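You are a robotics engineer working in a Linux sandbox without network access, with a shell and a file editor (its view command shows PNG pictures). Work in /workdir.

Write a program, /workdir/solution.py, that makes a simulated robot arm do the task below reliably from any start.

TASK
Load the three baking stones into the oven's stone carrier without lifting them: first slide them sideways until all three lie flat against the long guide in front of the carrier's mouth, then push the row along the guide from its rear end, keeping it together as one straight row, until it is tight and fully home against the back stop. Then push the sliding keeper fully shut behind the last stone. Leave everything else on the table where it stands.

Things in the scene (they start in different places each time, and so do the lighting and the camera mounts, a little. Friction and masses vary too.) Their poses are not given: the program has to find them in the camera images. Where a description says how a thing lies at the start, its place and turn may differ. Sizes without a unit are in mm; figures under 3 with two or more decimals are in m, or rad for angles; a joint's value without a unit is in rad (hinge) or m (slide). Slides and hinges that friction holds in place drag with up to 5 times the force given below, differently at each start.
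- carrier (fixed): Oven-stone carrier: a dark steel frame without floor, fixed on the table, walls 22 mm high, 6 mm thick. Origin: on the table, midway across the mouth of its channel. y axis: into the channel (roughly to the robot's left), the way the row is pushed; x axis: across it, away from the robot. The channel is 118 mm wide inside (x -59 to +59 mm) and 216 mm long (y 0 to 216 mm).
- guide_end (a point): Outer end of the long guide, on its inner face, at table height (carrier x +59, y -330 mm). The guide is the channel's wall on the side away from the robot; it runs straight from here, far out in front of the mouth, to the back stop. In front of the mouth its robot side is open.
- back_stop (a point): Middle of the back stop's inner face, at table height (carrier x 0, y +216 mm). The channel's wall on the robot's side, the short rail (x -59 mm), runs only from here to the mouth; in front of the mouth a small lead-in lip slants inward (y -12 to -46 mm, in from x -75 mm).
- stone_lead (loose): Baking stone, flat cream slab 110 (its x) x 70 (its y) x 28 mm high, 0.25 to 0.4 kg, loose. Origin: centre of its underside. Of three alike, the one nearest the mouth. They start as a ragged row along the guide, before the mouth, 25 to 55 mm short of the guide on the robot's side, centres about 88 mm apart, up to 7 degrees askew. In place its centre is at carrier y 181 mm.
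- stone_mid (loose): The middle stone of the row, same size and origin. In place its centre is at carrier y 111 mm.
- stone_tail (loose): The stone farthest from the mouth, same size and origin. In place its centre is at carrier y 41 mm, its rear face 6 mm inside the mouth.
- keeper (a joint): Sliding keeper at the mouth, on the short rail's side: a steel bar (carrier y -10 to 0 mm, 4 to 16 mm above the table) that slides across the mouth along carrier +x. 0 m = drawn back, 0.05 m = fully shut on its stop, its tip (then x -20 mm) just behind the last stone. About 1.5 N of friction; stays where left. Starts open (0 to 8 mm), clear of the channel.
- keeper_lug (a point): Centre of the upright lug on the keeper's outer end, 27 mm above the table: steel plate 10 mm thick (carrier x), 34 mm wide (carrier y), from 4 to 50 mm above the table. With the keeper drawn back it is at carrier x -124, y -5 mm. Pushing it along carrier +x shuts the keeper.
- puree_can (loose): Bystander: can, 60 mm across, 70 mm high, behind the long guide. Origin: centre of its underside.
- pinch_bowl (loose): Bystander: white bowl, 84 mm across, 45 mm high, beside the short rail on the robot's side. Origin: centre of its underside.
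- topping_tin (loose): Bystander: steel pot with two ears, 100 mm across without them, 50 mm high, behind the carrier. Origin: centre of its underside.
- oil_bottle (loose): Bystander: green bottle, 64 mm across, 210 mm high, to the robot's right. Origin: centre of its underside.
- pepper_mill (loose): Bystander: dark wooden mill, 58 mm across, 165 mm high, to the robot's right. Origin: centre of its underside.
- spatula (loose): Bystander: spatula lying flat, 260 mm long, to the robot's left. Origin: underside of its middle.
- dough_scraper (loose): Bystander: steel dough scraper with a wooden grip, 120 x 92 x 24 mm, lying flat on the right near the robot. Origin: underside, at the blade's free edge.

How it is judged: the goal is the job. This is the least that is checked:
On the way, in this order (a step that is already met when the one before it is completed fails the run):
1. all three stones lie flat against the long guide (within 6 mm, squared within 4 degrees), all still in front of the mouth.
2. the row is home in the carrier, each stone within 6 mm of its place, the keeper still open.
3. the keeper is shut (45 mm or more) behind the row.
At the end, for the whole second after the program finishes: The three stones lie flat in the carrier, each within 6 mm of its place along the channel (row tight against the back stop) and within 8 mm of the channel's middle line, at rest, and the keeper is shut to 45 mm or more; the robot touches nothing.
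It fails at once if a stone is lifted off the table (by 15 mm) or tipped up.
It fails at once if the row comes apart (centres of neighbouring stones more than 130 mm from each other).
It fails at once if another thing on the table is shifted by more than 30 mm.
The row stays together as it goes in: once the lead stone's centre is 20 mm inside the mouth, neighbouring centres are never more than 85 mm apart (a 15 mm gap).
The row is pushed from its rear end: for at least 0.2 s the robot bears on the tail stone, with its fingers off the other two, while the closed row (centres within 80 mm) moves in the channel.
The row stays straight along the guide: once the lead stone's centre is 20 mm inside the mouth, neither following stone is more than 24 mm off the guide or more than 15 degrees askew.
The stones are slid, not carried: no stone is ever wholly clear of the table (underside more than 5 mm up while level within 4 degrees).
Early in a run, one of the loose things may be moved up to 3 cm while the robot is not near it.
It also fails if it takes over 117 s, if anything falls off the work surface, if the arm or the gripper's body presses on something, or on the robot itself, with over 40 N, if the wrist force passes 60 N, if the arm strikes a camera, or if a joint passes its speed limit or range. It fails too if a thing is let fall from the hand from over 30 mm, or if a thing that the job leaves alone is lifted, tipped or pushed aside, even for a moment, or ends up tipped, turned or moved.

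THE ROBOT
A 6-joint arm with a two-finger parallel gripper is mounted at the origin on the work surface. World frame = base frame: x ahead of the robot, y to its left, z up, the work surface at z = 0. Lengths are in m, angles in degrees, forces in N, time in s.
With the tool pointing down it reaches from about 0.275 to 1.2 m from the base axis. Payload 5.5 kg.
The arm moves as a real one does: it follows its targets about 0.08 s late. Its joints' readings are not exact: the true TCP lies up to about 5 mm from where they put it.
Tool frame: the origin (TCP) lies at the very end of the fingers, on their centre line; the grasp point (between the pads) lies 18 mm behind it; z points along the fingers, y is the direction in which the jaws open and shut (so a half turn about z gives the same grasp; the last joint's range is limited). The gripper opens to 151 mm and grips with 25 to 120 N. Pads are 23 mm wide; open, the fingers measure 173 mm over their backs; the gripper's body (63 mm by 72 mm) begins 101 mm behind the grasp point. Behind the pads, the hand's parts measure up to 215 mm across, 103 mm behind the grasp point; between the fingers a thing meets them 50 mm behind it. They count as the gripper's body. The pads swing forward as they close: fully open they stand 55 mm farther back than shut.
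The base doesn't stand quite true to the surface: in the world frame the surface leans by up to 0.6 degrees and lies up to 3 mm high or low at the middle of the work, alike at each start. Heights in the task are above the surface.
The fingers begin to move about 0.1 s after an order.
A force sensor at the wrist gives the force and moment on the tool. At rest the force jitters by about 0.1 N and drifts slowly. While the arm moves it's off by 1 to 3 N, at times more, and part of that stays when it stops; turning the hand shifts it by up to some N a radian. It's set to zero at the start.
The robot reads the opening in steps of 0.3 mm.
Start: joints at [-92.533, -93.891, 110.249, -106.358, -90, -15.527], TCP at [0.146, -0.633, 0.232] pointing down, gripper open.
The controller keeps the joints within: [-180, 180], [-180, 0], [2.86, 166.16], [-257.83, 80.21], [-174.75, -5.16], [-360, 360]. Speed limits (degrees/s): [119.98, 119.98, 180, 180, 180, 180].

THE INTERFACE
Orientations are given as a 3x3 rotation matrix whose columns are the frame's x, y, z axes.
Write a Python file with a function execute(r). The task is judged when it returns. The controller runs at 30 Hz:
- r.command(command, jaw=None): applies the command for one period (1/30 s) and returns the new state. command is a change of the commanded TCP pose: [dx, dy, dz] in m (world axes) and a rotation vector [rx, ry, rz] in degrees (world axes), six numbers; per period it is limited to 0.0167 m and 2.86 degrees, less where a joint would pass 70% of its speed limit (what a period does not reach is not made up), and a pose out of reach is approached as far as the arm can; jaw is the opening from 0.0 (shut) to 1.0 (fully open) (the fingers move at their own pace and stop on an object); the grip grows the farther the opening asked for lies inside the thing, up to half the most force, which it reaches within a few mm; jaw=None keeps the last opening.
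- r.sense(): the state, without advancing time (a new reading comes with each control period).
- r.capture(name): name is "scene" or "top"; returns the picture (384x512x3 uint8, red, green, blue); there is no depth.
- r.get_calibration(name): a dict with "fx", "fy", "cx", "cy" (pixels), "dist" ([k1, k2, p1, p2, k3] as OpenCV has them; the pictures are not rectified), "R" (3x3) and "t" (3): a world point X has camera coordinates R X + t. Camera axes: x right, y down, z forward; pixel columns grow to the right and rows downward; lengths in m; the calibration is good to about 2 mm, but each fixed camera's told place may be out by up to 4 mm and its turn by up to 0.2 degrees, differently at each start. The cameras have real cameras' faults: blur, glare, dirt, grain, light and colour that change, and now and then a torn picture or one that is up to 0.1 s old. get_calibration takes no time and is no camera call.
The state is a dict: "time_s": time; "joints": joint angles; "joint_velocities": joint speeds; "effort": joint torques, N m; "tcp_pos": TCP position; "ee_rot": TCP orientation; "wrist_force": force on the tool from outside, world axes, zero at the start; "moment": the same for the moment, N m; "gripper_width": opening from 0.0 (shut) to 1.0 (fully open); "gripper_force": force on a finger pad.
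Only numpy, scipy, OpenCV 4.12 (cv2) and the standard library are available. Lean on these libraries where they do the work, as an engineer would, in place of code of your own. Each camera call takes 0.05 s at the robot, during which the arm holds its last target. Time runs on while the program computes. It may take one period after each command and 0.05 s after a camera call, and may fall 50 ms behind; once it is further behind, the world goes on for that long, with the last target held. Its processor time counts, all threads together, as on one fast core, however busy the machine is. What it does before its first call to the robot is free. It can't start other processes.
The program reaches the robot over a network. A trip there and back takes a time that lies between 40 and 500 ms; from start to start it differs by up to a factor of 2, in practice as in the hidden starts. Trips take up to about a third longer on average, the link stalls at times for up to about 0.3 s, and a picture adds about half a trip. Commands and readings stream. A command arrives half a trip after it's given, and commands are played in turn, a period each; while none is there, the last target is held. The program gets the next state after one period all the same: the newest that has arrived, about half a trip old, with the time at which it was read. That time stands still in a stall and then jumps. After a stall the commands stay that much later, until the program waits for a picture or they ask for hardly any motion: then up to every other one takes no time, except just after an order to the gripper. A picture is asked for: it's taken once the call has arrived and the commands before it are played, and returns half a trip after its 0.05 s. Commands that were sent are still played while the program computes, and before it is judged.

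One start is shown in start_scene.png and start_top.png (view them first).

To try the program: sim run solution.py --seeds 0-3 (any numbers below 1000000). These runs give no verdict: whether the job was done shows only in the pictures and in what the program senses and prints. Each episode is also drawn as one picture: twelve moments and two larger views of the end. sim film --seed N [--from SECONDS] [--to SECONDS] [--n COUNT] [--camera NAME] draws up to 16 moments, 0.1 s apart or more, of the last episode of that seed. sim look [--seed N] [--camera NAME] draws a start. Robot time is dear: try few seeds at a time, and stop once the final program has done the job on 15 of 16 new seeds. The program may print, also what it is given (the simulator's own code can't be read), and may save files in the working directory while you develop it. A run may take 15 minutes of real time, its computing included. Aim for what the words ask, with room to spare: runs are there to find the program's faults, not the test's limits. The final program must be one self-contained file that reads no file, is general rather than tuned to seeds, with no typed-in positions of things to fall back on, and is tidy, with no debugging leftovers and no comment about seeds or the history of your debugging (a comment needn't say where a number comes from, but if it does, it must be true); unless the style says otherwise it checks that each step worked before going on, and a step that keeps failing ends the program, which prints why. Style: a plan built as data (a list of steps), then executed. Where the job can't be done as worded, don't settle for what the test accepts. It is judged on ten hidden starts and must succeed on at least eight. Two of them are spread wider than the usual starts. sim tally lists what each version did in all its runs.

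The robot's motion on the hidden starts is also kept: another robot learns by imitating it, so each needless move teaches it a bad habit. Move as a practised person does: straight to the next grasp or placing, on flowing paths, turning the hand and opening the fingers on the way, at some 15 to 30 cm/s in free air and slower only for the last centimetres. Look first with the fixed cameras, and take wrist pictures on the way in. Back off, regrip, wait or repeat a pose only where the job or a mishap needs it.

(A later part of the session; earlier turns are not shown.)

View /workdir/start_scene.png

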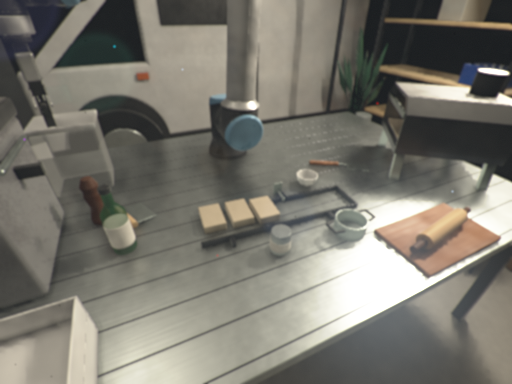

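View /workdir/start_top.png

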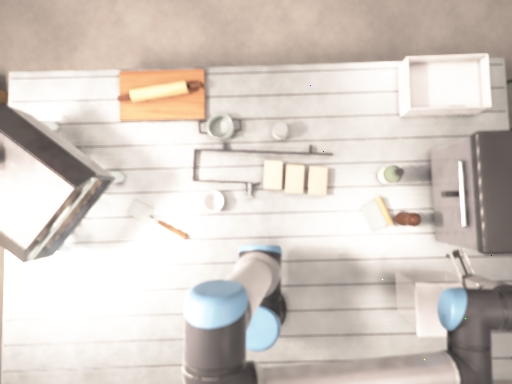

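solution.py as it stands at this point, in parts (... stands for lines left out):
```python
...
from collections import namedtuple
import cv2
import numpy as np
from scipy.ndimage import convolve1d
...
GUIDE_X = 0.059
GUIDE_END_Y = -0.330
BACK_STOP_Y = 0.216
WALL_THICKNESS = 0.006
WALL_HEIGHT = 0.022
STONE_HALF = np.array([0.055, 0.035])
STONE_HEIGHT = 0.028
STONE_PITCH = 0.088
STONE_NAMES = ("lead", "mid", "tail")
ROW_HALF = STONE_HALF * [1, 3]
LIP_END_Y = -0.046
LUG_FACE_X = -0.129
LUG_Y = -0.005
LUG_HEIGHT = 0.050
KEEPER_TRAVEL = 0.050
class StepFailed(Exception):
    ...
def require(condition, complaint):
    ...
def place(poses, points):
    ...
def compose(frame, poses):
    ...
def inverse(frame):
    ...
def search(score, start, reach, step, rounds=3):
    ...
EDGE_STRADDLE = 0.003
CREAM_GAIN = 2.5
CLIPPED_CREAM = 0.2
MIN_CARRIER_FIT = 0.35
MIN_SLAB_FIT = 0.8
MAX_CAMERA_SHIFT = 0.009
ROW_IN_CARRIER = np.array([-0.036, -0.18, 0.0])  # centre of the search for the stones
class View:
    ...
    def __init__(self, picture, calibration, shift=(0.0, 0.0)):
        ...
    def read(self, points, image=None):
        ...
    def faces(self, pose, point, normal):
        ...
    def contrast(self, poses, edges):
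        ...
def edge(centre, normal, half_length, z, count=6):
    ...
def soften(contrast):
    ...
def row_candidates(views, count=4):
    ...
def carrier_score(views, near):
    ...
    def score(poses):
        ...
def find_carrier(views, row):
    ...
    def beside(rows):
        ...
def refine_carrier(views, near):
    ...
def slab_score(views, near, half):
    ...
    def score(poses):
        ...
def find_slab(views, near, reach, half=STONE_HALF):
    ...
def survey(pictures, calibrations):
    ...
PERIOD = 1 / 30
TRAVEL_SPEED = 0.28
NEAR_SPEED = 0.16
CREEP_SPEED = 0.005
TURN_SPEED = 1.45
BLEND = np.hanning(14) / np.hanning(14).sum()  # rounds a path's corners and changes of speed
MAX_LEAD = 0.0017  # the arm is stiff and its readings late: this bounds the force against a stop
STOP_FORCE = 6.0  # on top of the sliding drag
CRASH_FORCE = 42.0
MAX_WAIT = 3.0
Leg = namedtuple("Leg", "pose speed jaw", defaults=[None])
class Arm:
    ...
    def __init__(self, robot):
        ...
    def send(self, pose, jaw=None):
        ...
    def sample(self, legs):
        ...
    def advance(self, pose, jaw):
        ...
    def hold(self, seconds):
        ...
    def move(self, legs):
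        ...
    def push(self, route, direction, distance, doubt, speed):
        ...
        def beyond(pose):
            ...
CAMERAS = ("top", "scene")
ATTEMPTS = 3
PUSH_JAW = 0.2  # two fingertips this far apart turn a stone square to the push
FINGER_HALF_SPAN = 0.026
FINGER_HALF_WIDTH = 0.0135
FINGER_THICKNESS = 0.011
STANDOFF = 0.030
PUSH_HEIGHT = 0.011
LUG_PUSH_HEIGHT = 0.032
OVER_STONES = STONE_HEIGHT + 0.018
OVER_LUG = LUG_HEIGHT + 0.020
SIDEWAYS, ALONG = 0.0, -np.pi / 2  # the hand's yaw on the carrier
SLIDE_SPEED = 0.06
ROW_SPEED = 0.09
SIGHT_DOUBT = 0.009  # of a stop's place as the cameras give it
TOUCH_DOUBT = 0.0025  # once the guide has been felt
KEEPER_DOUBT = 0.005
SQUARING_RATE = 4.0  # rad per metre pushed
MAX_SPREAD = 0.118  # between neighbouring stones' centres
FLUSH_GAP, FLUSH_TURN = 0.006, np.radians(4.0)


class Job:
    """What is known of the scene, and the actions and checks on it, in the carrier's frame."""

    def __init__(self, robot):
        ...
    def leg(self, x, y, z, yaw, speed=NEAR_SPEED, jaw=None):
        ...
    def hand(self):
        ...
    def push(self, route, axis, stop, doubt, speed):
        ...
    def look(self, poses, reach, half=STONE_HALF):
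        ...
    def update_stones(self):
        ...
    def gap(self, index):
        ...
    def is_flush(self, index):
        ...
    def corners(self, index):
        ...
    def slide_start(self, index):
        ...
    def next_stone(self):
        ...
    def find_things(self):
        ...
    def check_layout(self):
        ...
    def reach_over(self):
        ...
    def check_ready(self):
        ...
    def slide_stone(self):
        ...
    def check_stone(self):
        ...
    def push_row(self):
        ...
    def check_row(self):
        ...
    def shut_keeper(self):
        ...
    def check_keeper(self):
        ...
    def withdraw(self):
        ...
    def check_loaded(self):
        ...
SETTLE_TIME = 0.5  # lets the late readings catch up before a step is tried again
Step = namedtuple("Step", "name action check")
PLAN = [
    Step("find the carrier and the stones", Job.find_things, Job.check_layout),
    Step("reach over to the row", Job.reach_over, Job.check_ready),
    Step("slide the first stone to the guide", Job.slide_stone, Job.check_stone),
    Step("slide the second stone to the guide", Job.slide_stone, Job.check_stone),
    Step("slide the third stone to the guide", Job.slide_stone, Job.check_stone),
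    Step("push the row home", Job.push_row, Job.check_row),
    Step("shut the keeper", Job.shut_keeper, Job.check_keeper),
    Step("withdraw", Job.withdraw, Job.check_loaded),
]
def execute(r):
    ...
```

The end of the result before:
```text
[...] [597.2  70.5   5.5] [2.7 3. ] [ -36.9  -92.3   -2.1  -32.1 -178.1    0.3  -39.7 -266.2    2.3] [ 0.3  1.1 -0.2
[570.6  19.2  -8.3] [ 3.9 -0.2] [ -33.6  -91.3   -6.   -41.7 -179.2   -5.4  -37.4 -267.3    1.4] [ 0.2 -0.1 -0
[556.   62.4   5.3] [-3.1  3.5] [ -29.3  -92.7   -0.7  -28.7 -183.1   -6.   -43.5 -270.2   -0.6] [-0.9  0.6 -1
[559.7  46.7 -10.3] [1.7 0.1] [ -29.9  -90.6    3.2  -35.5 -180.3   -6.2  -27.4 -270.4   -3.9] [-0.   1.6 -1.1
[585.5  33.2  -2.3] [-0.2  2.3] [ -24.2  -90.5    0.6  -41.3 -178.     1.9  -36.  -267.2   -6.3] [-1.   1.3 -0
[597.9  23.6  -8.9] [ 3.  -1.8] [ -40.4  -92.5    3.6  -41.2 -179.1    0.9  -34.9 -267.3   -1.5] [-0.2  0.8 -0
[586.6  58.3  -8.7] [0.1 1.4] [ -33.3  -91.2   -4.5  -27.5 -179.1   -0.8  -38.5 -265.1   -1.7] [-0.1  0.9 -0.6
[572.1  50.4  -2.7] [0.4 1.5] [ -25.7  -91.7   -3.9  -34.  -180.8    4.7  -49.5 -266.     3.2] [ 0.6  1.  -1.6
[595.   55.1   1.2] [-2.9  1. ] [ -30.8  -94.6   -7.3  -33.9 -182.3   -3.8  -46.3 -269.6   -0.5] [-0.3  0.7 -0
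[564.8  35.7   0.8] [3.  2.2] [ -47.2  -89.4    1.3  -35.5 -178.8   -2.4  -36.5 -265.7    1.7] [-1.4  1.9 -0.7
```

```bash
cd /workdir; sed -i 's/FLUSH_GAP, FLUSH_TURN = 0.006, np.radians(4.0)/FLUSH_GAP, FLUSH_TURN = 0.006, np.radians(5.0)  # as seen: the picture only confirms what was felt/' solution.py; cat solution.py; cat solution.py devtail.py > dev.py;  sim run dev.py --seeds 7-10
```

```text
"""Slide three baking stones against the guide, push the row home and shut the keeper.

The fixed cameras find the carrier and the stones. Every push is made with the fingertips
and ends by feel, against the guide, the back stop or the keeper's stop.

Planar poses are (x, y, yaw), hand poses (x, y, z, yaw).
Lengths are in m, angles in rad, forces in N.
"""
from collections import namedtuple

import cv2
import numpy as np
from scipy.ndimage import convolve1d

cv2.setNumThreads(1)

# Carrier and stones, in the carrier's frame.
GUIDE_X = 0.059
GUIDE_END_Y = -0.330
BACK_STOP_Y = 0.216
WALL_THICKNESS = 0.006
WALL_HEIGHT = 0.022
STONE_HALF = np.array([0.055, 0.035])
STONE_HEIGHT = 0.028
STONE_PITCH = 0.088
STONE_NAMES = ("lead", "mid", "tail")
ROW_HALF = STONE_HALF * [1, 3]
LIP_END_Y = -0.046
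LUG_FACE_X = -0.129
LUG_Y = -0.005
LUG_HEIGHT = 0.050
KEEPER_TRAVEL = 0.050


class StepFailed(Exception):
    """A step did not achieve what it is for."""


def require(condition, complaint):
    if not condition:
        raise StepFailed(complaint)


# ---------------------------------------------------------------- planar geometry

def place(poses, points):
    """Points (..., 2 or 3) of a body's frame in the world, for one pose or an array of poses."""
    poses, points = np.asarray(poses), np.asarray(points)
    x, y, yaw = np.moveaxis(poses.reshape(poses.shape[:-1] + (1,) * (points.ndim - 1) + (3,)), -1, 0)
    c, s = np.cos(yaw), np.sin(yaw)
    px, py = points[..., 0], points[..., 1]
    columns = [x + c * px - s * py, y + s * px + c * py]
    if points.shape[-1] == 3:
        columns.append(points[..., 2])
    return np.stack(np.broadcast_arrays(*columns), -1)


def compose(frame, poses):
    """Poses given in a frame, in the world."""
    poses = np.asarray(poses, float)
    return np.concatenate([place(frame, poses[..., :2]), poses[..., 2:] + frame[2]], -1)


def inverse(frame):
    """The world's pose in a frame."""
    return np.append(place([0.0, 0.0, -frame[2]], -frame[:2]), -frame[2])


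def search(score, start, reach, step, rounds=3):
    """The pose near start that scores best: a grid over +-reach, then ever finer grids."""
    best, reach, step = np.asarray(start, float), np.asarray(reach, float), np.asarray(step, float)
    for _ in range(rounds + 1):
        axes = [np.arange(-n, n + 1) * s for n, s in zip(np.round(reach / step), step)]
        poses = compose(best, np.stack(np.meshgrid(*axes), -1).reshape(-1, 3))
        scores = score(poses.astype(np.float32))
        best = poses[np.argmax(scores)]
        reach, step = step * 0.8, step * 0.4
    return best, float(scores.max())


# ---------------------------------------------------------------- vision

EDGE_STRADDLE = 0.003
CREAM_GAIN = 2.5
CLIPPED_CREAM = 0.2
MIN_CARRIER_FIT = 0.35
MIN_SLAB_FIT = 0.8
MAX_CAMERA_SHIFT = 0.009
ROW_IN_CARRIER = np.array([-0.036, -0.18, 0.0])  # centre of the search for the stones


class View:
    """One undistorted picture as (log brightness, creaminess), read at world points."""

    def __init__(self, picture, calibration, shift=(0.0, 0.0)):
        c = calibration
        K = np.array([[c["fx"], 0, c["cx"]], [0, c["fy"], c["cy"]], [0, 0, 1]])
        R = np.asarray(c["R"])
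        t = np.asarray(c["t"]) + R @ np.append(shift, 0.0)
        self.projection = (K @ np.column_stack([R, t])).astype(np.float32)
        self.eye = -R.T @ t
        rgb = cv2.undistort(picture.astype(np.float32), K, np.asarray(c["dist"]))
        rgb = cv2.GaussianBlur(rgb, (0, 0), 0.6)
        red, green, blue = cv2.split(np.log(rgb + 20.0))
        self.warmth = cv2.merge([red - green, green - blue])
        # Overexposure bleaches cream to white, so what is clipped may well be stone.
        clipped = np.clip((rgb[..., 1] - 240.0) / 10.0, 0.0, 1.0)
        blue = np.minimum(blue, blue + clipped * (green - CLIPPED_CREAM - blue))
        self.features = cv2.merge([(red + green) / 2, CREAM_GAIN * ((red + green) / 2 - blue)])

    def read(self, points, image=None):
        """Both channels of the features (or of another image) at world points (n, ..., 3)."""
        p = points.reshape(len(points), -1, 3).astype(np.float32) @ self.projection[:, :3].T
        p += self.projection[:, 3]
        values = cv2.remap(self.features if image is None else image, p[..., 0] / p[..., 2],
                           p[..., 1] / p[..., 2], cv2.INTER_LINEAR, borderMode=cv2.BORDER_REPLICATE)
        return values.reshape(points.shape[:-1] + (2,))

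    def faces(self, pose, point, normal):
        """Whether the upright face through a body's point is turned towards the camera."""
        return np.dot(place(inverse(pose), self.eye[:2]) - point, normal) > 0

    def contrast(self, poses, edges):
        """Mean inside-minus-outside features along each edge, (pose, edge, channel)."""
        values = self.read(place(poses, edges))
        return (values[:, :, 0] - values[:, :, 1]).mean(2)


def edge(centre, normal, half_length, z, count=6):
    """Sample points (inside and outside, count, 3) astride a level edge with that outward normal."""
    normal = np.asarray(normal, float)
    along = np.linspace(-half_length, half_length, count)[:, None] * [-normal[1], normal[0]]
    xy = centre + along + np.array([-EDGE_STRADDLE, EDGE_STRADDLE])[:, None, None] * normal
    return np.dstack([xy, np.full((2, count), z)]).astype(np.float32)


def soften(contrast):
    """Limits what a single strong edge can add to a score."""
    return np.arcsinh(contrast / 0.15)


def row_candidates(views, count=4):
    """Rough poses of the row: the row-sized patches in reach that are creamiest in the pictures."""
    cell = 0.008
    x, y = np.meshgrid(np.arange(0.25, 1.0, cell), np.arange(-0.7, 0.7, cell), indexing="ij")
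    grid = np.dstack([x, y, np.full_like(x, STONE_HEIGHT)])
    maps = []
    for view in views:
        warmth = cv2.GaussianBlur(view.read(grid, view.warmth), (0, 0), 1.0)
        red_green, green_blue = cv2.split(warmth - np.median(warmth, axis=(0, 1)))
        maps.append(np.clip(green_blue - np.abs(red_green - 0.6 * green_blue), 0.0, 0.08))
    cream = np.mean(maps, axis=0, dtype=np.float32)
    size = np.round(2 * (STONE_HALF + [0, STONE_PITCH]) / cell).astype(int)[::-1] | 1
    response = cv2.blur(cream, tuple(size)) - cv2.blur(cream, tuple(size + 12))
    for _ in range(count):
        best = np.unravel_index(np.argmax(response), response.shape)
        response[np.hypot(x - x[best], y - y[best]) < 0.15] = -np.inf
        yield np.array([x[best], y[best], 0.0])


def carrier_score(views, near):
    """Scores carrier poses by how dark the walls' outlines are against the table."""
    mid_x, mid_y = GUIDE_X + WALL_THICKNESS / 2, BACK_STOP_Y + WALL_THICKNESS / 2
    walls = [((mid_x, y), (1, 0), 0.04) for y in np.linspace(GUIDE_END_Y + 0.045, BACK_STOP_Y - 0.045, 6)]
    walls += [((-mid_x, y), (1, 0), 0.04) for y in (0.06, 0.16)]
    walls += [((x, mid_y), (0, 1), 0.02) for x in (-0.028, 0.028)]
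    outlines = []
    for view in views:
        edges = []
        for centre, across, half_length in walls:
            for normal in np.array([across, np.negative(across)]):
                face = centre + normal * WALL_THICKNESS / 2
                z = 0.0 if view.faces(near, face, normal) else WALL_HEIGHT
                edges.append(edge(face, normal, half_length, z))
        edges.append(edge((mid_x, GUIDE_END_Y), (0, -1), 0.001, WALL_HEIGHT / 2))
        outlines.append(np.array(edges))

    def score(poses):
        return np.mean([soften(-view.contrast(poses, edges)[..., 0]).mean(1)
                        for view, edges in zip(views, outlines)], 0)
    return score


def find_carrier(views, row):
    """The carrier beside a row: first the line of its guide, then its place along that line."""
    offset = inverse(ROW_IN_CARRIER)
    walls = carrier_score(views, compose(row, offset))

    def beside(rows):
        return walls(np.column_stack([place(rows, offset[:2]), rows[:, 2]]))
    row, _ = search(beside, row, (0.036, 0.0, 0.5), (0.004, 0.004, 0.02), rounds=0)
    return search(walls, compose(row, offset), (0.004, 0.07, 0.015), (0.004, 0.004, 0.015), rounds=1)


def refine_carrier(views, near):
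    return search(carrier_score(views, near), near, (0.012, 0.012, 0.016), (0.003, 0.003, 0.008))


def slab_score(views, near, half):
    """Scores poses of a slab: an evenly coloured top with sharp edges, creamier than its surround."""
    inner = np.linspace(-1, 1, 5)[:, None] * (half - 0.008)
    top = np.array([(x, y, STONE_HEIGHT) for x in inner[:, 0] for y in inner[:, 1]], np.float32)
    normals = np.array([(1, 0), (-1, 0), (0, 1), (0, -1)])
    edges = np.array([edge(n * half + part * n[::-1] * half, n, 0.4 * abs(n[::-1] @ half), STONE_HEIGHT, 4)
                      for n in normals for part in (-0.45, 0.45)])
    # Beyond an edge whose side face is plainly in sight the picture shows stone, not table.
    outlines = [np.repeat([not view.faces(near, n * (half + 0.2), n) for n in normals], 2) for view in views]

    def score(poses):
        total = 0.0
        for view, outline in zip(views, outlines):
            contrast = view.contrast(poses, edges)
            total += np.average(soften(np.linalg.norm(contrast, axis=2)), 1, np.where(outline, 1.0, 0.3))
            total += soften(contrast[:, outline, 1]).mean(1)
            total -= 0.5 * soften(view.read(place(poses, top))[..., 0].std(1))
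        return total / len(views)
    return score


def find_slab(views, near, reach, half=STONE_HALF):
    """Pose and score of a stone, or of the closed row, within reach (x, y, yaw) of a pose."""
    return search(slab_score(views, near, half), near, reach, (0.004, 0.004, 0.06))


def survey(pictures, calibrations):
    """Finds the carrier and the stones halfway between where the two cameras put them.

    Returns their poses, per camera the shift that brings it into line, and whether the cameras agreed.
    """
    views = [View(p, c) for p, c in zip(pictures, calibrations)]
    carrier, _ = max((find_carrier(views, row) for row in row_candidates(views)), key=lambda found: found[1])
    row = compose(carrier, ROW_IN_CARRIER)
    stones = [find_slab(views, compose(row, (0.0, y, 0.0)), (0.048, 0.036, 0.24))[0]
              for y in (STONE_PITCH, 0.0, -STONE_PITCH)]

    singly = np.array([[find_slab([view], stone, (0.016, 0.016, 0.06))[0] for stone in stones] for view in views])
    offsets = (singly - singly.mean(0))[..., :2]
    shifts = np.median(offsets, axis=1)
    agreed = np.abs(shifts).max() < MAX_CAMERA_SHIFT and np.abs(offsets - shifts[:, None]).max() < 0.004
    if not agreed:
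        # The dark walls still show in a picture in which the stones are washed out.
        singly = np.array([refine_carrier([view], carrier)[0] for view in views])
        shifts = (singly - singly.mean(0))[:, :2]

    views = [View(p, c, shift) for p, c, shift in zip(pictures, calibrations, shifts)]
    carrier, carrier_fit = refine_carrier(views, carrier)
    stones, stone_fits = zip(*[find_slab(views, stone, (0.012, 0.012, 0.06)) for stone in stones])
    require(carrier_fit > MIN_CARRIER_FIT, "the carrier is not to be seen")
    require(min(stone_fits) > MIN_SLAB_FIT, "not all three stones are to be seen")
    return carrier, np.array(stones), shifts, agreed


# ---------------------------------------------------------------- motion

PERIOD = 1 / 30
TRAVEL_SPEED = 0.28
NEAR_SPEED = 0.16
CREEP_SPEED = 0.005
TURN_SPEED = 1.45
BLEND = np.hanning(14) / np.hanning(14).sum()  # rounds a path's corners and changes of speed
MAX_LEAD = 0.0017  # the arm is stiff and its readings late: this bounds the force against a stop
STOP_FORCE = 6.0  # on top of the sliding drag
CRASH_FORCE = 42.0
MAX_WAIT = 3.0

Leg = namedtuple("Leg", "pose speed jaw", defaults=[None])


class Arm:
    """Streams blended paths to the robot, the tool pointing down throughout."""

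    def __init__(self, robot):
        self.robot = robot
        self.state = robot.sense()
        rotation = self.state["ee_rot"]
        self.target = np.append(self.state["tcp_pos"], np.arctan2(rotation[1][0], rotation[0][0]))

    def send(self, pose, jaw=None):
        change = pose - self.target
        self.state = self.robot.command([*change[:3], 0.0, 0.0, np.degrees(change[3])], jaw)
        self.target = pose

    def sample(self, legs):
        """A blended path through the legs: per period a pose and the index of its leg."""
        poses = np.array([self.target] + [leg.pose for leg in legs])
        changes = np.diff(poses, axis=0)
        durations = np.maximum(np.linalg.norm(changes[:, :3], axis=1) / [leg.speed for leg in legs],
                               np.abs(changes[:, 3]) / TURN_SPEED)
        ends = np.cumsum(durations + 1e-6)
        ramp = len(BLEND) / 2 * PERIOD
        times = np.arange(-ramp + 2 * PERIOD, ends[-1] + ramp, PERIOD)
        path = np.column_stack([np.interp(times, np.append(0.0, ends), column) for column in poses.T])
        return zip(convolve1d(path, BLEND, axis=0, mode="nearest"), np.searchsorted(ends[:-1], times))

    def advance(self, pose, jaw):
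        """One period of a path; after a collision, returns to where the path was still free."""
        free = np.append(self.state["tcp_pos"], self.target[3])
        self.send(pose, jaw)
        if np.linalg.norm(self.state["wrist_force"]) > CRASH_FORCE:
            periods = int(np.linalg.norm(free - self.target) / (TRAVEL_SPEED * PERIOD)) + 1
            for back in np.linspace(self.target, free, periods + 1)[1:]:
                self.send(back)
            raise StepFailed("the hand ran into something")

    def hold(self, seconds):
        for _ in range(round(seconds / PERIOD)):
            self.send(self.target)

    def move(self, legs):
        for pose, index in self.sample(legs):
            self.advance(pose, legs[index].jaw)

    def push(self, route, direction, distance, doubt, speed):
        """Follows the route, then pushes on along direction (a hand pose's change per metre) to a stop.

        The stop is expected at distance +- doubt; that stretch is crept along.
        Returns how far beyond the expected place the stop was felt.
        """
        expected = route[-1].pose + distance * direction
        legs = route + [Leg(expected - min(doubt, distance) * direction, speed),
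                        Leg(expected + (doubt + 0.008) * direction, CREEP_SPEED)]
        drags = []

        def beyond(pose):
            return (pose[:2] - expected[:2]) @ direction[:2]

        for pose, index in self.sample(legs):
            if index < len(route):
                self.advance(pose, legs[index].jaw)
                continue
            for _ in range(round(MAX_WAIT / PERIOD)):
                reached = beyond(self.state["tcp_pos"])
                force = -self.state["wrist_force"][:2] @ direction[:2]
                if reached < -doubt - MAX_LEAD or not drags:
                    drags.append(force)
                elif force > np.median(drags[-15:]) + STOP_FORCE:
                    self.send(self.target - np.clip(beyond(self.target) - reached + 0.001, 0.0, 0.01) * direction)
                    return reached
                if beyond(pose) <= max(reached, -doubt) + MAX_LEAD:
                    break
                self.send(self.target)
            else:
                raise StepFailed("the arm does not follow the push")
            self.advance(pose, None)
        raise StepFailed("no stop was felt where it should be")


# ---------------------------------------------------------------- the job

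CAMERAS = ("top", "scene")
ATTEMPTS = 3
PUSH_JAW = 0.2  # two fingertips this far apart turn a stone square to the push
FINGER_HALF_SPAN = 0.026
FINGER_HALF_WIDTH = 0.0135
FINGER_THICKNESS = 0.011
STANDOFF = 0.030
PUSH_HEIGHT = 0.011
LUG_PUSH_HEIGHT = 0.032
OVER_STONES = STONE_HEIGHT + 0.018
OVER_LUG = LUG_HEIGHT + 0.020
SIDEWAYS, ALONG = 0.0, -np.pi / 2  # the hand's yaw on the carrier
SLIDE_SPEED = 0.06
ROW_SPEED = 0.09
SIGHT_DOUBT = 0.009  # of a stop's place as the cameras give it
TOUCH_DOUBT = 0.0025  # once the guide has been felt
KEEPER_DOUBT = 0.005
SQUARING_RATE = 4.0  # rad per metre pushed
MAX_SPREAD = 0.118  # between neighbouring stones' centres
FLUSH_GAP, FLUSH_TURN = 0.006, np.radians(5.0)  # as seen: the picture only confirms what was felt


class Job:
    """What is known of the scene, and the actions and checks on it, in the carrier's frame."""

    def __init__(self, robot):
        self.robot = robot
        self.arm = Arm(robot)
        self.calibrations = [robot.get_calibration(name) for name in CAMERAS]
        self.carrier = self.stones = self.scene_shift = self.sight_doubt = None
        self.waiting = [0, 1, 2]
        self.pushed = None
        self.overrun = None  # of the latest push, beyond its expected stop
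        self.guide_error = None  # carrier x as felt minus as seen

    def leg(self, x, y, z, yaw, speed=NEAR_SPEED, jaw=None):
        return Leg(np.append(place(self.carrier, (x, y, z)), self.carrier[2] + yaw), speed, jaw)

    def hand(self):
        """The hand's target pose in the carrier's frame."""
        return np.append(place(inverse(self.carrier), self.arm.target[:3]), self.arm.target[3] - self.carrier[2])

    def push(self, route, axis, stop, doubt, speed):
        """Pushes along a carrier axis (0 or 1) until the hand is stopped, near that coordinate."""
        direction = np.append(place((0.0, 0.0, self.carrier[2]), np.eye(2)[axis]), (0.0, 0.0))
        start = place(inverse(self.carrier), route[-1].pose[:2])[axis]
        self.overrun = self.arm.push(route, direction, stop - start, doubt, speed)

    def look(self, poses, reach, half=STONE_HALF):
        """Finds slabs near the given poses with the scene camera, whose view the arm leaves free."""
        for _ in range(ATTEMPTS):
            view = View(self.robot.capture("scene"), self.calibrations[1], self.scene_shift)
            found, fits = zip(*[find_slab([view], compose(self.carrier, pose), reach, half) for pose in poses])
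            if min(fits) > MIN_SLAB_FIT:
                return compose(inverse(self.carrier), found)
        raise StepFailed("the stones are not to be seen")

    def update_stones(self):
        self.stones = self.look(self.stones, (0.036, 0.036, 0.12))

    def gap(self, index):
        return GUIDE_X - STONE_HALF[0] - self.stones[index, 0]

    def is_flush(self, index):
        return self.gap(index) < FLUSH_GAP and abs(self.stones[index, 2]) < FLUSH_TURN

    def corners(self, index):
        return place(self.stones[index], STONE_HALF * [(1, 1), (1, -1), (-1, -1), (-1, 1)])

    def slide_start(self, index):
        """Where the fingertips stand before a stone's side, clear of the lead-in lip's line."""
        y = place(self.stones[index], (-STONE_HALF[0], 0.0))[1]
        return self.corners(index)[:, 0].min() - STANDOFF, min(y, LIP_END_Y - FINGER_HALF_SPAN - 0.012)

    def next_stone(self):
        """The foremost waiting stone that can go to the guide without leaving a neighbour behind."""
        for i in self.waiting:
            if all(np.hypot(self.stones[i, 1] - self.stones[j, 1], self.gap(j)) < MAX_SPREAD
                   for j in self.waiting if abs(i - j) == 1):
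                return i
        return max(self.waiting, key=self.gap)

    # Actions and their checks.

    def find_things(self):
        for _ in range(2):
            pictures = [self.robot.capture(name) for name in CAMERAS]
            self.carrier, stones, shifts, agreed = survey(pictures, self.calibrations)
            if agreed:
                break
        self.sight_doubt = SIGHT_DOUBT if agreed else 1.6 * SIGHT_DOUBT
        self.stones = compose(inverse(self.carrier), stones)
        self.scene_shift = shifts[1]

    def check_layout(self):
        require(np.all(-np.diff(self.stones[:, 1]) > 2 * STONE_HALF[1] - 0.005), "the stones do not form a row")
        require(all(self.gap(i) > -FLUSH_GAP for i in self.waiting), "the stones do not lie beside the guide")

    def reach_over(self):
        """Sets off rising and closes the fingers only then, as they swing downward in closing."""
        start = self.arm.target
        goal = self.leg(*self.slide_start(self.next_stone()), OVER_LUG, SIDEWAYS).pose
        risen, midway = start + 0.25 * (goal - start), start + 0.5 * (goal - start)
        risen[2], midway[2] = start[2] + 0.03, start[2] + 0.01
        self.arm.move([Leg(risen, TRAVEL_SPEED), Leg(midway, TRAVEL_SPEED, PUSH_JAW), Leg(goal, TRAVEL_SPEED)])

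    def check_ready(self):
        self.update_stones()
        self.check_layout()
        require(abs(self.arm.state["gripper_width"] - PUSH_JAW) < 0.05, "the fingers did not close")

    def slide_stone(self):
        index = self.pushed = self.next_stone()
        x, y = self.slide_start(index)
        hand_x, hand_y, hand_z, _ = self.hand()
        if hand_z > STONE_HEIGHT:
            route = [self.leg(x, y, OVER_STONES, SIDEWAYS)]
        else:
            passed = [i for i in range(3) if min(y, hand_y) - 0.04 < self.stones[i, 1] < max(y, hand_y) + 0.04]
            x = min([x] + [self.slide_start(i)[0] for i in passed])
            route = [self.leg(min(x, hand_x), hand_y, PUSH_HEIGHT, SIDEWAYS)]
        route.append(self.leg(x, y, PUSH_HEIGHT, SIDEWAYS, 0.8 * NEAR_SPEED))

        # A stone with too short a way to come square meets the guide early, with a corner.
        skew = max(0.0, abs(self.stones[index, 2]) - SQUARING_RATE * self.gap(index))
        doubt = self.sight_doubt if self.guide_error is None else TOUCH_DOUBT
        doubt += skew * (STONE_HALF[1] + FINGER_HALF_SPAN)
        stop = GUIDE_X - 2 * STONE_HALF[0] - FINGER_HALF_WIDTH + (self.guide_error or 0.0)
        self.push(route, 0, stop, doubt, SLIDE_SPEED)
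        self.stones[index] = GUIDE_X - STONE_HALF[0], y, 0.0

    def check_stone(self):
        self.update_stones()
        index = self.pushed
        require(self.is_flush(index), f"the {STONE_NAMES[index]} stone is {self.gap(index) * 1000:.0f} mm "
                f"off the guide and {np.degrees(self.stones[index, 2]):.0f} degrees askew")
        self.guide_error = (self.guide_error or 0.0) + self.overrun
        self.waiting.remove(index)

    def push_row(self):
        x = GUIDE_X - STONE_HALF[0] + self.guide_error
        hand_x, hand_y, _, hand_yaw = self.hand()
        if abs(hand_yaw - ALONG) < 0.01:
            route = [self.leg(x, hand_y - STANDOFF, PUSH_HEIGHT, ALONG)]
        else:
            y = self.corners(2)[:, 1].min() - STANDOFF
            route = [self.leg(hand_x - 0.012, hand_y, OVER_STONES, hand_yaw),
                     self.leg(x, y, OVER_STONES, ALONG),
                     self.leg(x, y, PUSH_HEIGHT, ALONG, 0.8 * NEAR_SPEED)]
        self.push(route, 1, BACK_STOP_Y - 2 * ROW_HALF[1] - FINGER_HALF_WIDTH, self.sight_doubt, ROW_SPEED)

    def check_row(self):
        require(self.overrun > -self.sight_doubt, f"the row stopped {-self.overrun * 1000:.0f} mm short")

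    def shut_keeper(self):
        hand_x, hand_y, _, _ = self.hand()
        face = LUG_FACE_X + self.guide_error
        route = [self.leg(face - STANDOFF, LUG_Y, LUG_PUSH_HEIGHT, ALONG, 0.8 * NEAR_SPEED)]
        if hand_x > face + KEEPER_TRAVEL:
            route[:0] = [self.leg(hand_x - 0.005, hand_y - 0.012, OVER_STONES, ALONG),
                         self.leg(face + KEEPER_TRAVEL + 0.01, LUG_Y, OVER_LUG, ALONG, jaw=0.0),
                         self.leg(face - STANDOFF, LUG_Y, OVER_LUG, ALONG)]
        self.push(route, 0, face + KEEPER_TRAVEL - FINGER_THICKNESS, KEEPER_DOUBT, SLIDE_SPEED)

    def check_keeper(self):
        require(self.overrun > -KEEPER_DOUBT, f"the keeper stopped {-self.overrun * 1000:.0f} mm short")

    def withdraw(self):
        x, y, z, yaw = self.hand()
        if z < OVER_LUG:
            self.arm.move([self.leg(x - 0.015, y, z + 0.01, yaw), self.leg(x - 0.04, y, OVER_LUG + 0.04, yaw)])

    def check_loaded(self):
        home = np.array([0.0, BACK_STOP_Y - ROW_HALF[1], 0.0])
        x, y, _ = self.look([home], (0.016, 0.024, 0.06), ROW_HALF)[0] - home
        require(abs(x) < 0.008 and y > -0.006, f"the row is seen ({x * 1000:.0f}, {y * 1000:.0f}) mm from its place")


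# ---------------------------------------------------------------- the plan

SETTLE_TIME = 0.5  # lets the late readings catch up before a step is tried again

Step = namedtuple("Step", "name action check")

PLAN = [
    Step("find the carrier and the stones", Job.find_things, Job.check_layout),
    Step("reach over to the row", Job.reach_over, Job.check_ready),
    Step("slide the first stone to the guide", Job.slide_stone, Job.check_stone),
    Step("slide the second stone to the guide", Job.slide_stone, Job.check_stone),
    Step("slide the third stone to the guide", Job.slide_stone, Job.check_stone),
    Step("push the row home", Job.push_row, Job.check_row),
    Step("shut the keeper", Job.shut_keeper, Job.check_keeper),
    Step("withdraw", Job.withdraw, Job.check_loaded),
]


def execute(r):
    job = Job(r)
    for step in PLAN:
        for attempt in range(1, ATTEMPTS + 1):
            try:
                step.action(job)
                step.check(job)
                break
            except StepFailed as failure:
                print(f"{step.name}, attempt {attempt}: {failure}")
                job.arm.hold(SETTLE_TIME)
        else:
            print(f"Giving up: could not {step.name}.")
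            return
    print("The stones are loaded and the keeper is shut.")
seed 7: ran (28.95 s, 0.18 s of it while the program computed)
  peaks (forces smoothed over 0.04 s; joint_speed as a share of its limit): {'wrist_N': 29.95, 'joint_speed': 0.46}
  printed:
      0.7 find the carrier over   0.0 peak  0.0 -40.4 -92.5 3.6 -41.2 -179.1 0.9 -34.9 -267.3 -1.5
      4.0 reach over to th over   0.0 peak  6.6 -40.7 -92.3 3.4 -38.4 -179.3 0.5 -32.3 -267.4 -1.7
      7.3 slide the first  over  -3.5 peak 17.6 3.2 -98.0 -1.4 -43.5 -179.7 1.1 -35.8 -268.2 -1.5
     10.6 slide the second over  -0.4 peak 14.4 2.4 -98.2 -0.9 3.4 -180.8 0.0 -34.8 -268.0 -1.3
     14.1 slide the third  over  -0.3 peak 15.8 2.7 -97.7 -0.5 0.7 -181.2 -1.4 3.1 -267.1 -0.3
     21.5 push the row hom over  -0.6 peak 10.9 
     26.3 shut the keeper  over   0.9 peak 19.8 
     27.6 withdraw         over   0.9 peak 27.6 
    The stones are loaded and the keeper is shut.
seed 8: ran (32.22 s, 0.28 s of it while the program computed)
  peaks (forces smoothed over 0.04 s; joint_speed as a share of its limit): {'wrist_N': 27.52, 'joint_speed': 0.46}
  printed:
      1.1 find the carrier over   0.0 peak  0.0 -30.8 -94.6 -7.3 -33.9 -182.3 -3.8 -46.3 -269.6 -0.5
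      4.7 reach over to th over   0.0 peak  7.1 -31.1 -93.9 -7.4 -32.5 -182.7 -4.0 -43.6 -269.6 -0.7
      7.8 slide the first  over  -6.6 peak 11.6 4.9 -89.9 -2.1 -33.0 -181.7 -3.2 -46.6 -270.2 0.1
     11.6 slide the second over   0.1 peak  9.1 3.6 -89.9 -2.1 4.4 -179.0 -0.6 -46.3 -270.0 0.6
     15.6 slide the third  over   0.2 peak  9.2 3.6 -89.9 -2.1 3.8 -179.1 -0.8 5.5 -269.6 -0.1
     24.4 push the row hom over   1.1 peak 10.2 
     29.3 shut the keeper  over  -0.6 peak 15.5 
     30.8 withdraw         over  -0.6 peak 25.1 
    The stones are loaded and the keeper is shut.
seed 9: ran (30.86 s, 0.14 s of it while the program computed)
  peaks (forces smoothed over 0.04 s; joint_speed as a share of its limit): {'wrist_N': 28.78, 'joint_speed': 0.46}
  printed:
      0.7 find the carrier over   0.0 peak  0.0 -47.2 -89.4 1.3 -35.5 -178.8 -2.4 -36.5 -265.7 1.7
      4.0 reach over to th over   0.0 peak  3.0 -49.8 -87.2 0.4 -34.9 -178.4 -1.8 -36.4 -265.7 2.4
      7.9 slide the first  over  -2.6 peak 11.1 2.5 -89.2 -0.8 -33.0 -178.5 -2.6 -36.4 -265.7 2.1
     11.1 slide the second over  -0.7 peak 13.3 2.5 -89.2 -0.8 2.5 -175.6 -0.3 -35.5 -265.4 2.7
     14.5 slide the third  over  -0.7 peak 10.5 2.5 -89.2 -0.8 2.5 -175.6 -0.3 2.5 -267.3 -0.6
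     22.8 push the row hom over   1.5 peak 10.0 
     28.1 shut the keeper  over   1.9 peak 16.3 
     29.5 withdraw         over   1.9 peak 23.7 
    The stones are loaded and the keeper is shut.
seed 10: ran (32.4 s, 0.21 s of it while the program computed)
  peaks (forces smoothed over 0.04 s; joint_speed as a share of its limit): {'wrist_N': 29.53, 'joint_speed': 0.45}
  printed:
      0.9 find the carrier over   0.0 peak  0.0 -36.5 -92.3 3.8 -38.8 -179.0 -2.4 -35.7 -266.4 5.1
      4.4 reach over to th over   0.0 peak  3.1 -37.0 -92.0 3.9 -37.4 -178.4 -1.8 -34.4 -265.7 5.6
      8.8 slide the first  over  -2.1 peak 11.0 3.8 -96.7 -1.6 -40.4 -179.0 -2.9 -36.6 -266.6 6.1
     12.4 slide the second over  -0.3 peak 12.7 2.9 -96.7 -0.8 4.0 -176.6 -0.7 -36.6 -266.6 6.1
     16.2 slide the third  over  -0.2 peak 12.4 2.9 -96.7 -0.8 2.7 -176.6 -0.3 3.7 -272.4 -1.2
     24.2 push the row hom over  -1.1 peak 11.1 
     29.6 shut the keeper  over   0.6 peak 19.8 
     31.0 withdraw         over   0.6 peak 26.0 
    The stones are loaded and the keeper is shut.
seed 7 drawn, picture: /workdir/pics/film_28_7.png
seed 8 drawn, picture: /workdir/pics/film_28_8.png
seed 9 drawn, picture: /workdir/pics/film_28_9.png
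seed 10 drawn, picture: /workdir/pics/film_28_10.png
4 run
```

```bash
cd /workdir; python3 - <<'E'
s=open('solution.py').read()
def R(a,b):
    global s
    assert a in s,a
    s=s.replace(a,b)
R("SIGHT_DOUBT = 0.009  # of a stop's place as the cameras give it","SIGHT_DOUBT = np.array([0.012, 0.009])  # of the guide's and the back stop's place, as the cameras give it")
R("doubt = self.sight_doubt if","doubt = self.sight_doubt[0] if")
R("self.sight_doubt, ROW","self.sight_doubt[1], ROW")
R("-self.sight_doubt, f","-self.sight_doubt[1], f")
R("1.6 * SIGHT","1.5 * SIGHT")
R("STANDOFF = 0.030","STANDOFF = 0.032")
R("# as seen: the picture only confirms what was felt","# as seen; the picture only confirms the stop that was felt")
R("clear of the lead-in lip's line","on a line that misses the lead-in lip")
open('solution.py','w').write(s)
E
cat > mid.py <<'E'

MAX_SPREAD=0.09
def _mess(job):
    x,y=job.slide_start(1); a=0.14
    job.arm.move([job.leg(x,y,OVER_STONES,a),job.leg(x,y,PUSH_HEIGHT,a),job.leg(-.080,y,PUSH_HEIGHT,a,.05),job.leg(x,y,PUSH_HEIGHT,a),job.leg(x,y,OVER_LUG,0)])
    job.stones[2,:2]+=(.021,.021)
PLAN.insert(2,Step('slimess',_mess,Job.update_stones))
E
cat solution.py mid.py devtail.py > dev2.py; sim run dev2.py --seeds 3
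python3 - <<'E'
from solution import *
import pickle,glob
for f in sorted(glob.glob('data/r_*')):
    D=pickle.load(open(f,'rb'));L=np.array(D['log']);car,sh=D['job'];P=place(inverse(car),L[:,7:10])
    on=np.flatnonzero(np.diff((L[:,13]>0.02)*1)==1)+1; V=np.gradient(P,axis=0)*30
    print(f,[tuple(np.round(np.r_[P[i],V[i]]*1e3).astype(int).tolist()) for i in on if (abs(V[i,2])>.02 or min(abs(V[i,:2]))>.02)])
E
```

```text
seed 3: ran (37.43 s, 0.31 s of it while the program computed)
  peaks (forces smoothed over 0.04 s; joint_speed as a share of its limit): {'wrist_N': 30.38, 'joint_speed': 0.42}
  printed:
      1.0 find the carrier over   0.0 peak  0.0 -45.4 -92.1 -4.9 -31.0 -181.5 -0.3 -38.0 -267.5 5.7
      4.2 reach over to th over   0.0 peak  3.4 -46.0 -90.4 -5.5 -31.0 -181.9 -0.6 -38.0 -267.8 6.0
      7.3 slimess          over   0.0 peak  2.0 -46.2 -92.0 -5.5 -12.7 -177.2 5.9 -37.7 -267.6 6.3
     12.4 slide the first  over  -4.0 peak 17.2 2.7 -87.0 -1.0 -13.3 -175.6 4.0 -34.1 -266.9 5.9
     16.7 slide the second over  -0.5 peak 11.3 2.7 -87.0 -1.0 -14.4 -175.7 5.3 4.0 -273.2 -0.6
     20.3 slide the third  over   0.1 peak 11.5 2.7 -87.0 -1.0 2.4 -180.8 1.1 4.3 -272.9 -0.1
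     29.5 push the row hom over   3.4 peak 10.3 
     34.6 shut the keeper  over   0.2 peak 15.5 
     36.0 withdraw         over   0.2 peak 25.0 
    The stones are loaded and the keeper is shut.
seed 3 drawn, picture: /workdir/pics/film_29_3.png
1 run
data/r_100989.pkl []
data/r_40020.pkl []
data/r_58230.pkl []
data/r_78979.pkl []
data/r_79318.pkl []
data/r_79822.pkl []
data/r_89391.pkl []
data/r_89631.pkl []
data/r_89743.pkl []
data/r_93435.pkl []
```

```bash
cd /workdir; sim run solution.py --seeds 200-207
```

```text
seed 200: ran (35.94 s, 0.19 s of it while the program computed)
  peaks (forces smoothed over 0.04 s; joint_speed as a share of its limit): {'wrist_N': 32.78, 'joint_speed': 0.46}
  printed:
    The stones are loaded and the keeper is shut.
seed 201: ran (30.12 s, 0.17 s of it while the program computed)
  peaks (forces smoothed over 0.04 s; joint_speed as a share of its limit): {'wrist_N': 32.29, 'joint_speed': 0.46}
  printed:
    The stones are loaded and the keeper is shut.
seed 202: ran (30.9 s, 0.17 s of it while the program computed)
  peaks (forces smoothed over 0.04 s; joint_speed as a share of its limit): {'wrist_N': 29.11, 'joint_speed': 0.47}
  printed:
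    The stones are loaded and the keeper is shut.
seed 203: ran (32.83 s, 0.33 s of it while the program computed)
  peaks (forces smoothed over 0.04 s; joint_speed as a share of its limit): {'wrist_N': 30.18, 'joint_speed': 0.46}
  printed:
    The stones are loaded and the keeper is shut.
seed 204: ran (29.06 s, 0.19 s of it while the program computed)
  peaks (forces smoothed over 0.04 s; joint_speed as a share of its limit): {'wrist_N': 29.11, 'joint_speed': 0.46}
  printed:
    The stones are loaded and the keeper is shut.
seed 205: ran (30.48 s, 0.23 s of it while the program computed)
  peaks (forces smoothed over 0.04 s; joint_speed as a share of its limit): {'wrist_N': 29.5, 'joint_speed': 0.46}
  printed:
    The stones are loaded and the keeper is shut.
seed 206: ran (29.47 s, 0.3 s of it while the program computed)
  peaks (forces smoothed over 0.04 s; joint_speed as a share of its limit): {'wrist_N': 27.64, 'joint_speed': 0.46}
  printed:
    The stones are loaded and the keeper is shut.
seed 207: ran (32.69 s, 0.17 s of it while the program computed)
  peaks (forces smoothed over 0.04 s; joint_speed as a share of its limit): {'wrist_N': 26.72, 'joint_speed': 0.47}
  printed:
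    The stones are loaded and the keeper is shut.
seed 200 drawn, picture: /workdir/pics/film_37_200.png
seed 201 drawn, picture: /workdir/pics/film_37_201.png
seed 202 drawn, picture: /workdir/pics/film_37_202.png
seed 203 drawn, picture: /workdir/pics/film_37_203.png
seed 204 drawn, picture: /workdir/pics/film_37_204.png
seed 205 drawn, picture: /workdir/pics/film_37_205.png
seed 206 drawn, picture: /workdir/pics/film_37_206.png
seed 207 drawn, picture: /workdir/pics/film_37_207.png
8 run
```

```bash
cd /workdir; sim run solution.py --seeds 208-215 | grep -v drawn; sim tally; python3 - <<'E'
import cv2,glob,numpy as np
t=[]
for s in range(200,216):
    im=cv2.imread(glob.glob('pics/film_*_%d.png'%s)[0])
    t.append(cv2.resize(im[835:995,800:1060],None,fx=1.9,fy=1.9,interpolation=cv2.INTER_CUBIC))
cv2.imwrite('v.png',np.vstack([np.hstack(t[i:i+4]) for i in range(0,16,4)]))
E
```

View /workdir/v.png

```text
seed 208: ran (32.06 s, 0.36 s of it while the program computed)
  peaks (forces smoothed over 0.04 s; joint_speed as a share of its limit): {'wrist_N': 29.91, 'joint_speed': 0.46}
  printed:
    The stones are loaded and the keeper is shut.
seed 209: ran (35.14 s, 0.2 s of it while the program computed)
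  peaks (forces smoothed over 0.04 s; joint_speed as a share of its limit): {'wrist_N': 31.24, 'joint_speed': 0.45}
  printed:
    The stones are loaded and the keeper is shut.
seed 210: ran (31.77 s, 0.11 s of it while the program computed)
  peaks (forces smoothed over 0.04 s; joint_speed as a share of its limit): {'wrist_N': 27.27, 'joint_speed': 0.46}
  printed:
    The stones are loaded and the keeper is shut.
seed 211: ran (33.68 s, 0.17 s of it while the program computed)
  peaks (forces smoothed over 0.04 s; joint_speed as a share of its limit): {'wrist_N': 28.98, 'joint_speed': 0.47}
  printed:
    The stones are loaded and the keeper is shut.
seed 212: ran (33.06 s, 0.22 s of it while the program computed)
  peaks (forces smoothed over 0.04 s; joint_speed as a share of its limit): {'wrist_N': 28.37, 'joint_speed': 0.47}
  printed:
    The stones are loaded and the keeper is shut.
seed 213: ran (30.77 s, 0.47 s of it while the program computed)
  peaks (forces smoothed over 0.04 s; joint_speed as a share of its limit): {'wrist_N': 27.73, 'joint_speed': 0.46}
  printed:
    The stones are loaded and the keeper is shut.
seed 214: ran (31.63 s, 0.46 s of it while the program computed)
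  peaks (forces smoothed over 0.04 s; joint_speed as a share of its limit): {'wrist_N': 29.48, 'joint_speed': 0.47}
  printed:
    The stones are loaded and the keeper is shut.
seed 215: ran (29.85 s, 0.18 s of it while the program computed)
  peaks (forces smoothed over 0.04 s; joint_speed as a share of its limit): {'wrist_N': 27.82, 'joint_speed': 0.47}
  printed:
    The stones are loaded and the keeper is shut.
8 run
version 1, grab.py: 4 runs, on seeds 0-3; peak wrist force 0 N, highest fall 0 mm, largest shift of a thing to be left alone 0 mm
version 2, grab.py: 10 runs, on seeds 4-13; peak wrist force 0 N, highest fall 0 mm, largest shift of a thing to be left alone 0 mm
version 3, e1.py: 1 runs, on seeds 0; peak wrist force 62 N, highest fall 0 mm, largest shift of a thing to be left alone 0 mm
version 4, e1.py: 1 runs, on seeds 0; peak wrist force 62 N, highest fall 0 mm, largest shift of a thing to be left alone 0 mm
version 5, e1.py: 1 runs, on seeds 0; peak wrist force 24 N, highest fall 0 mm, largest shift of a thing to be left alone 0 mm
version 6, dev.py: 2 runs, on seeds 0-1; peak wrist force 33 N, highest fall 0 mm, largest shift of a thing to be left alone 0 mm
version 7, dev.py: 5 runs, on seeds 1-5; peak wrist force 34 N, highest fall 0 mm, largest shift of a thing to be left alone 0 mm
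version 8, dev.py: 4 runs, on seeds 7-10; peak wrist force 30 N, highest fall 0 mm, largest shift of a thing to be left alone 0 mm
version 9, dev2.py: 1 runs, on seeds 3; peak wrist force 30 N, highest fall 0 mm, largest shift of a thing to be left alone 0 mm
version 10, solution.py as it stands: 16 runs, on seeds 200-215; peak wrist force 33 N, highest fall 0 mm, largest shift of a thing to be left alone 0 mm
```

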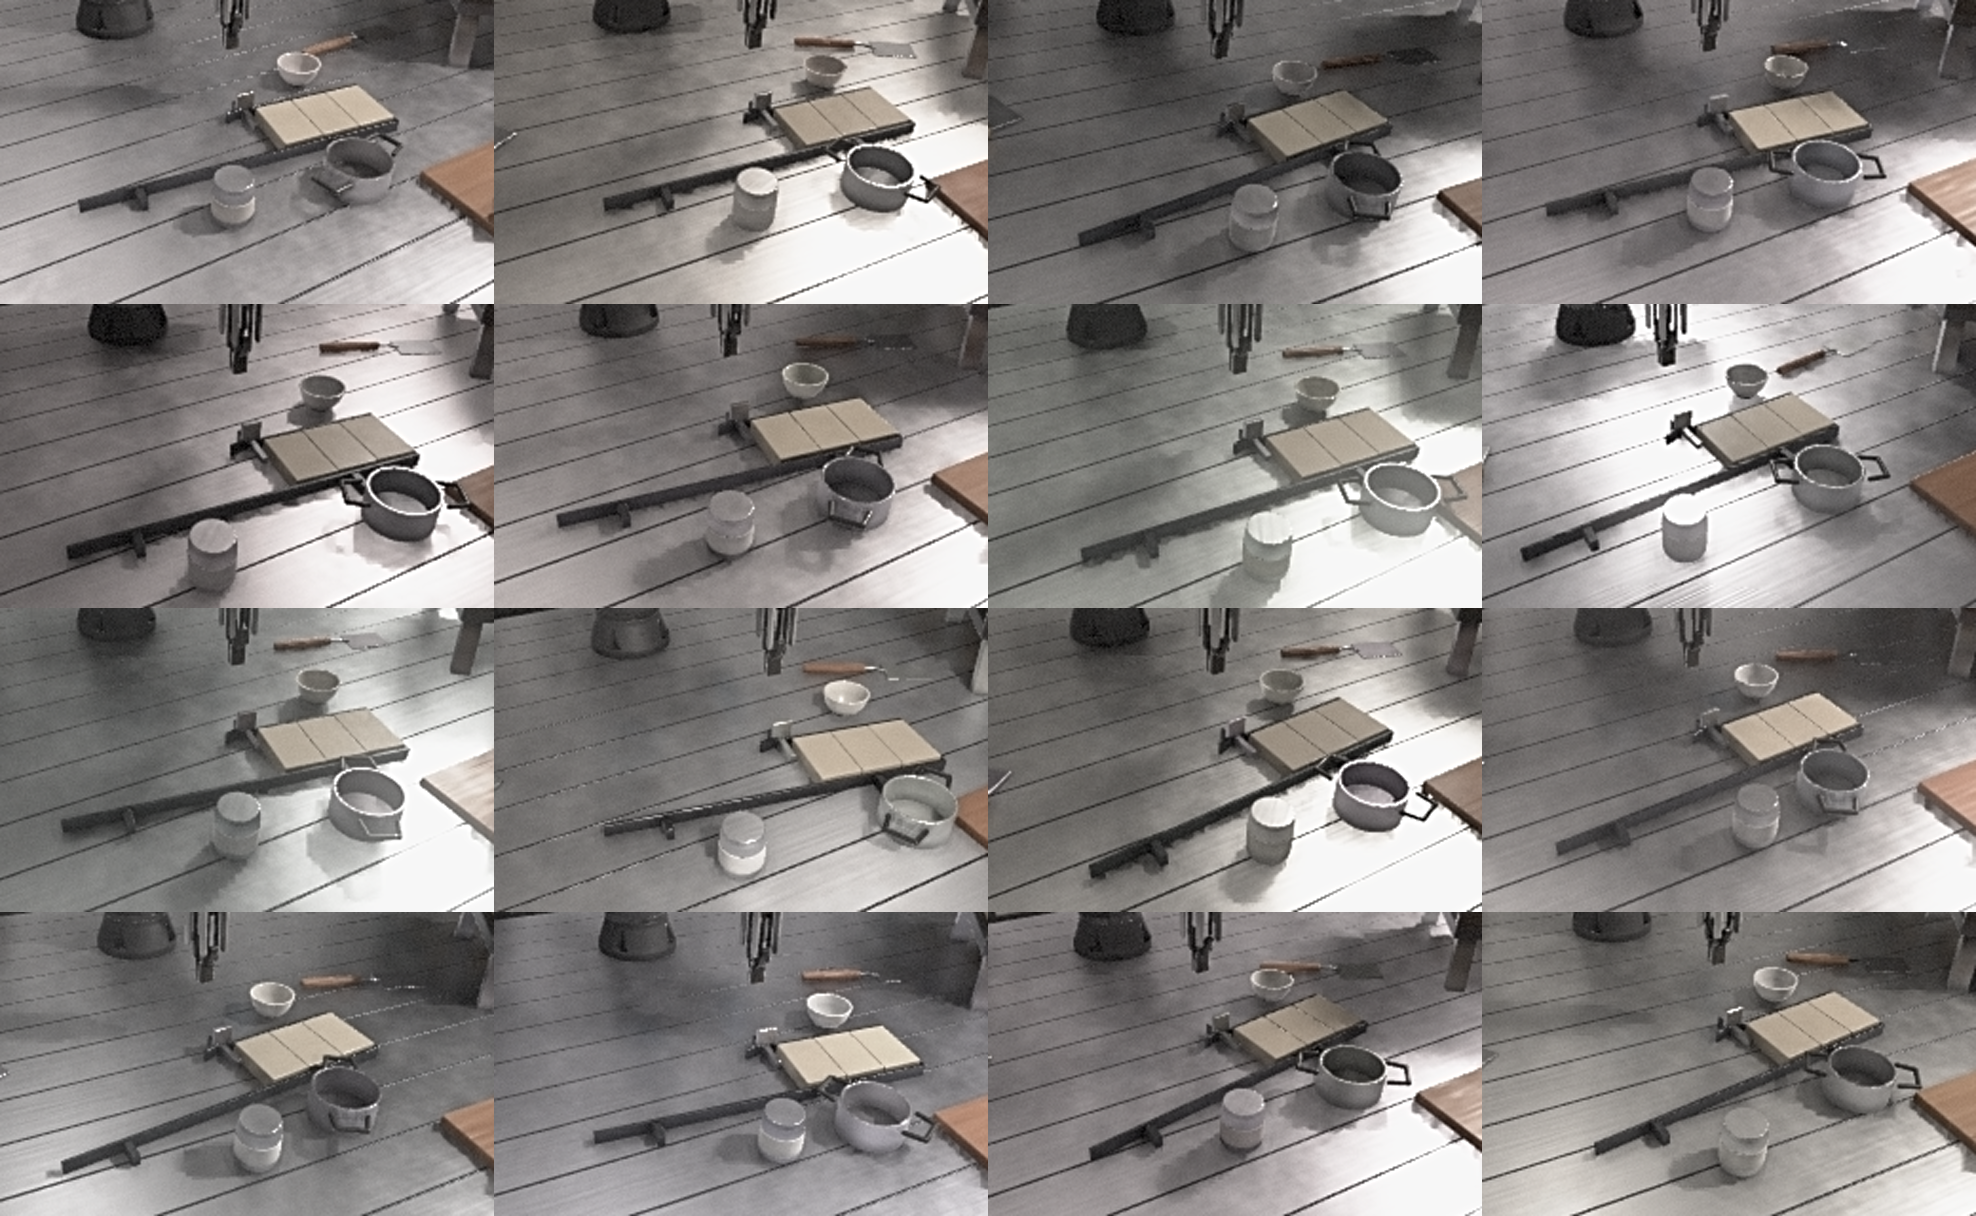

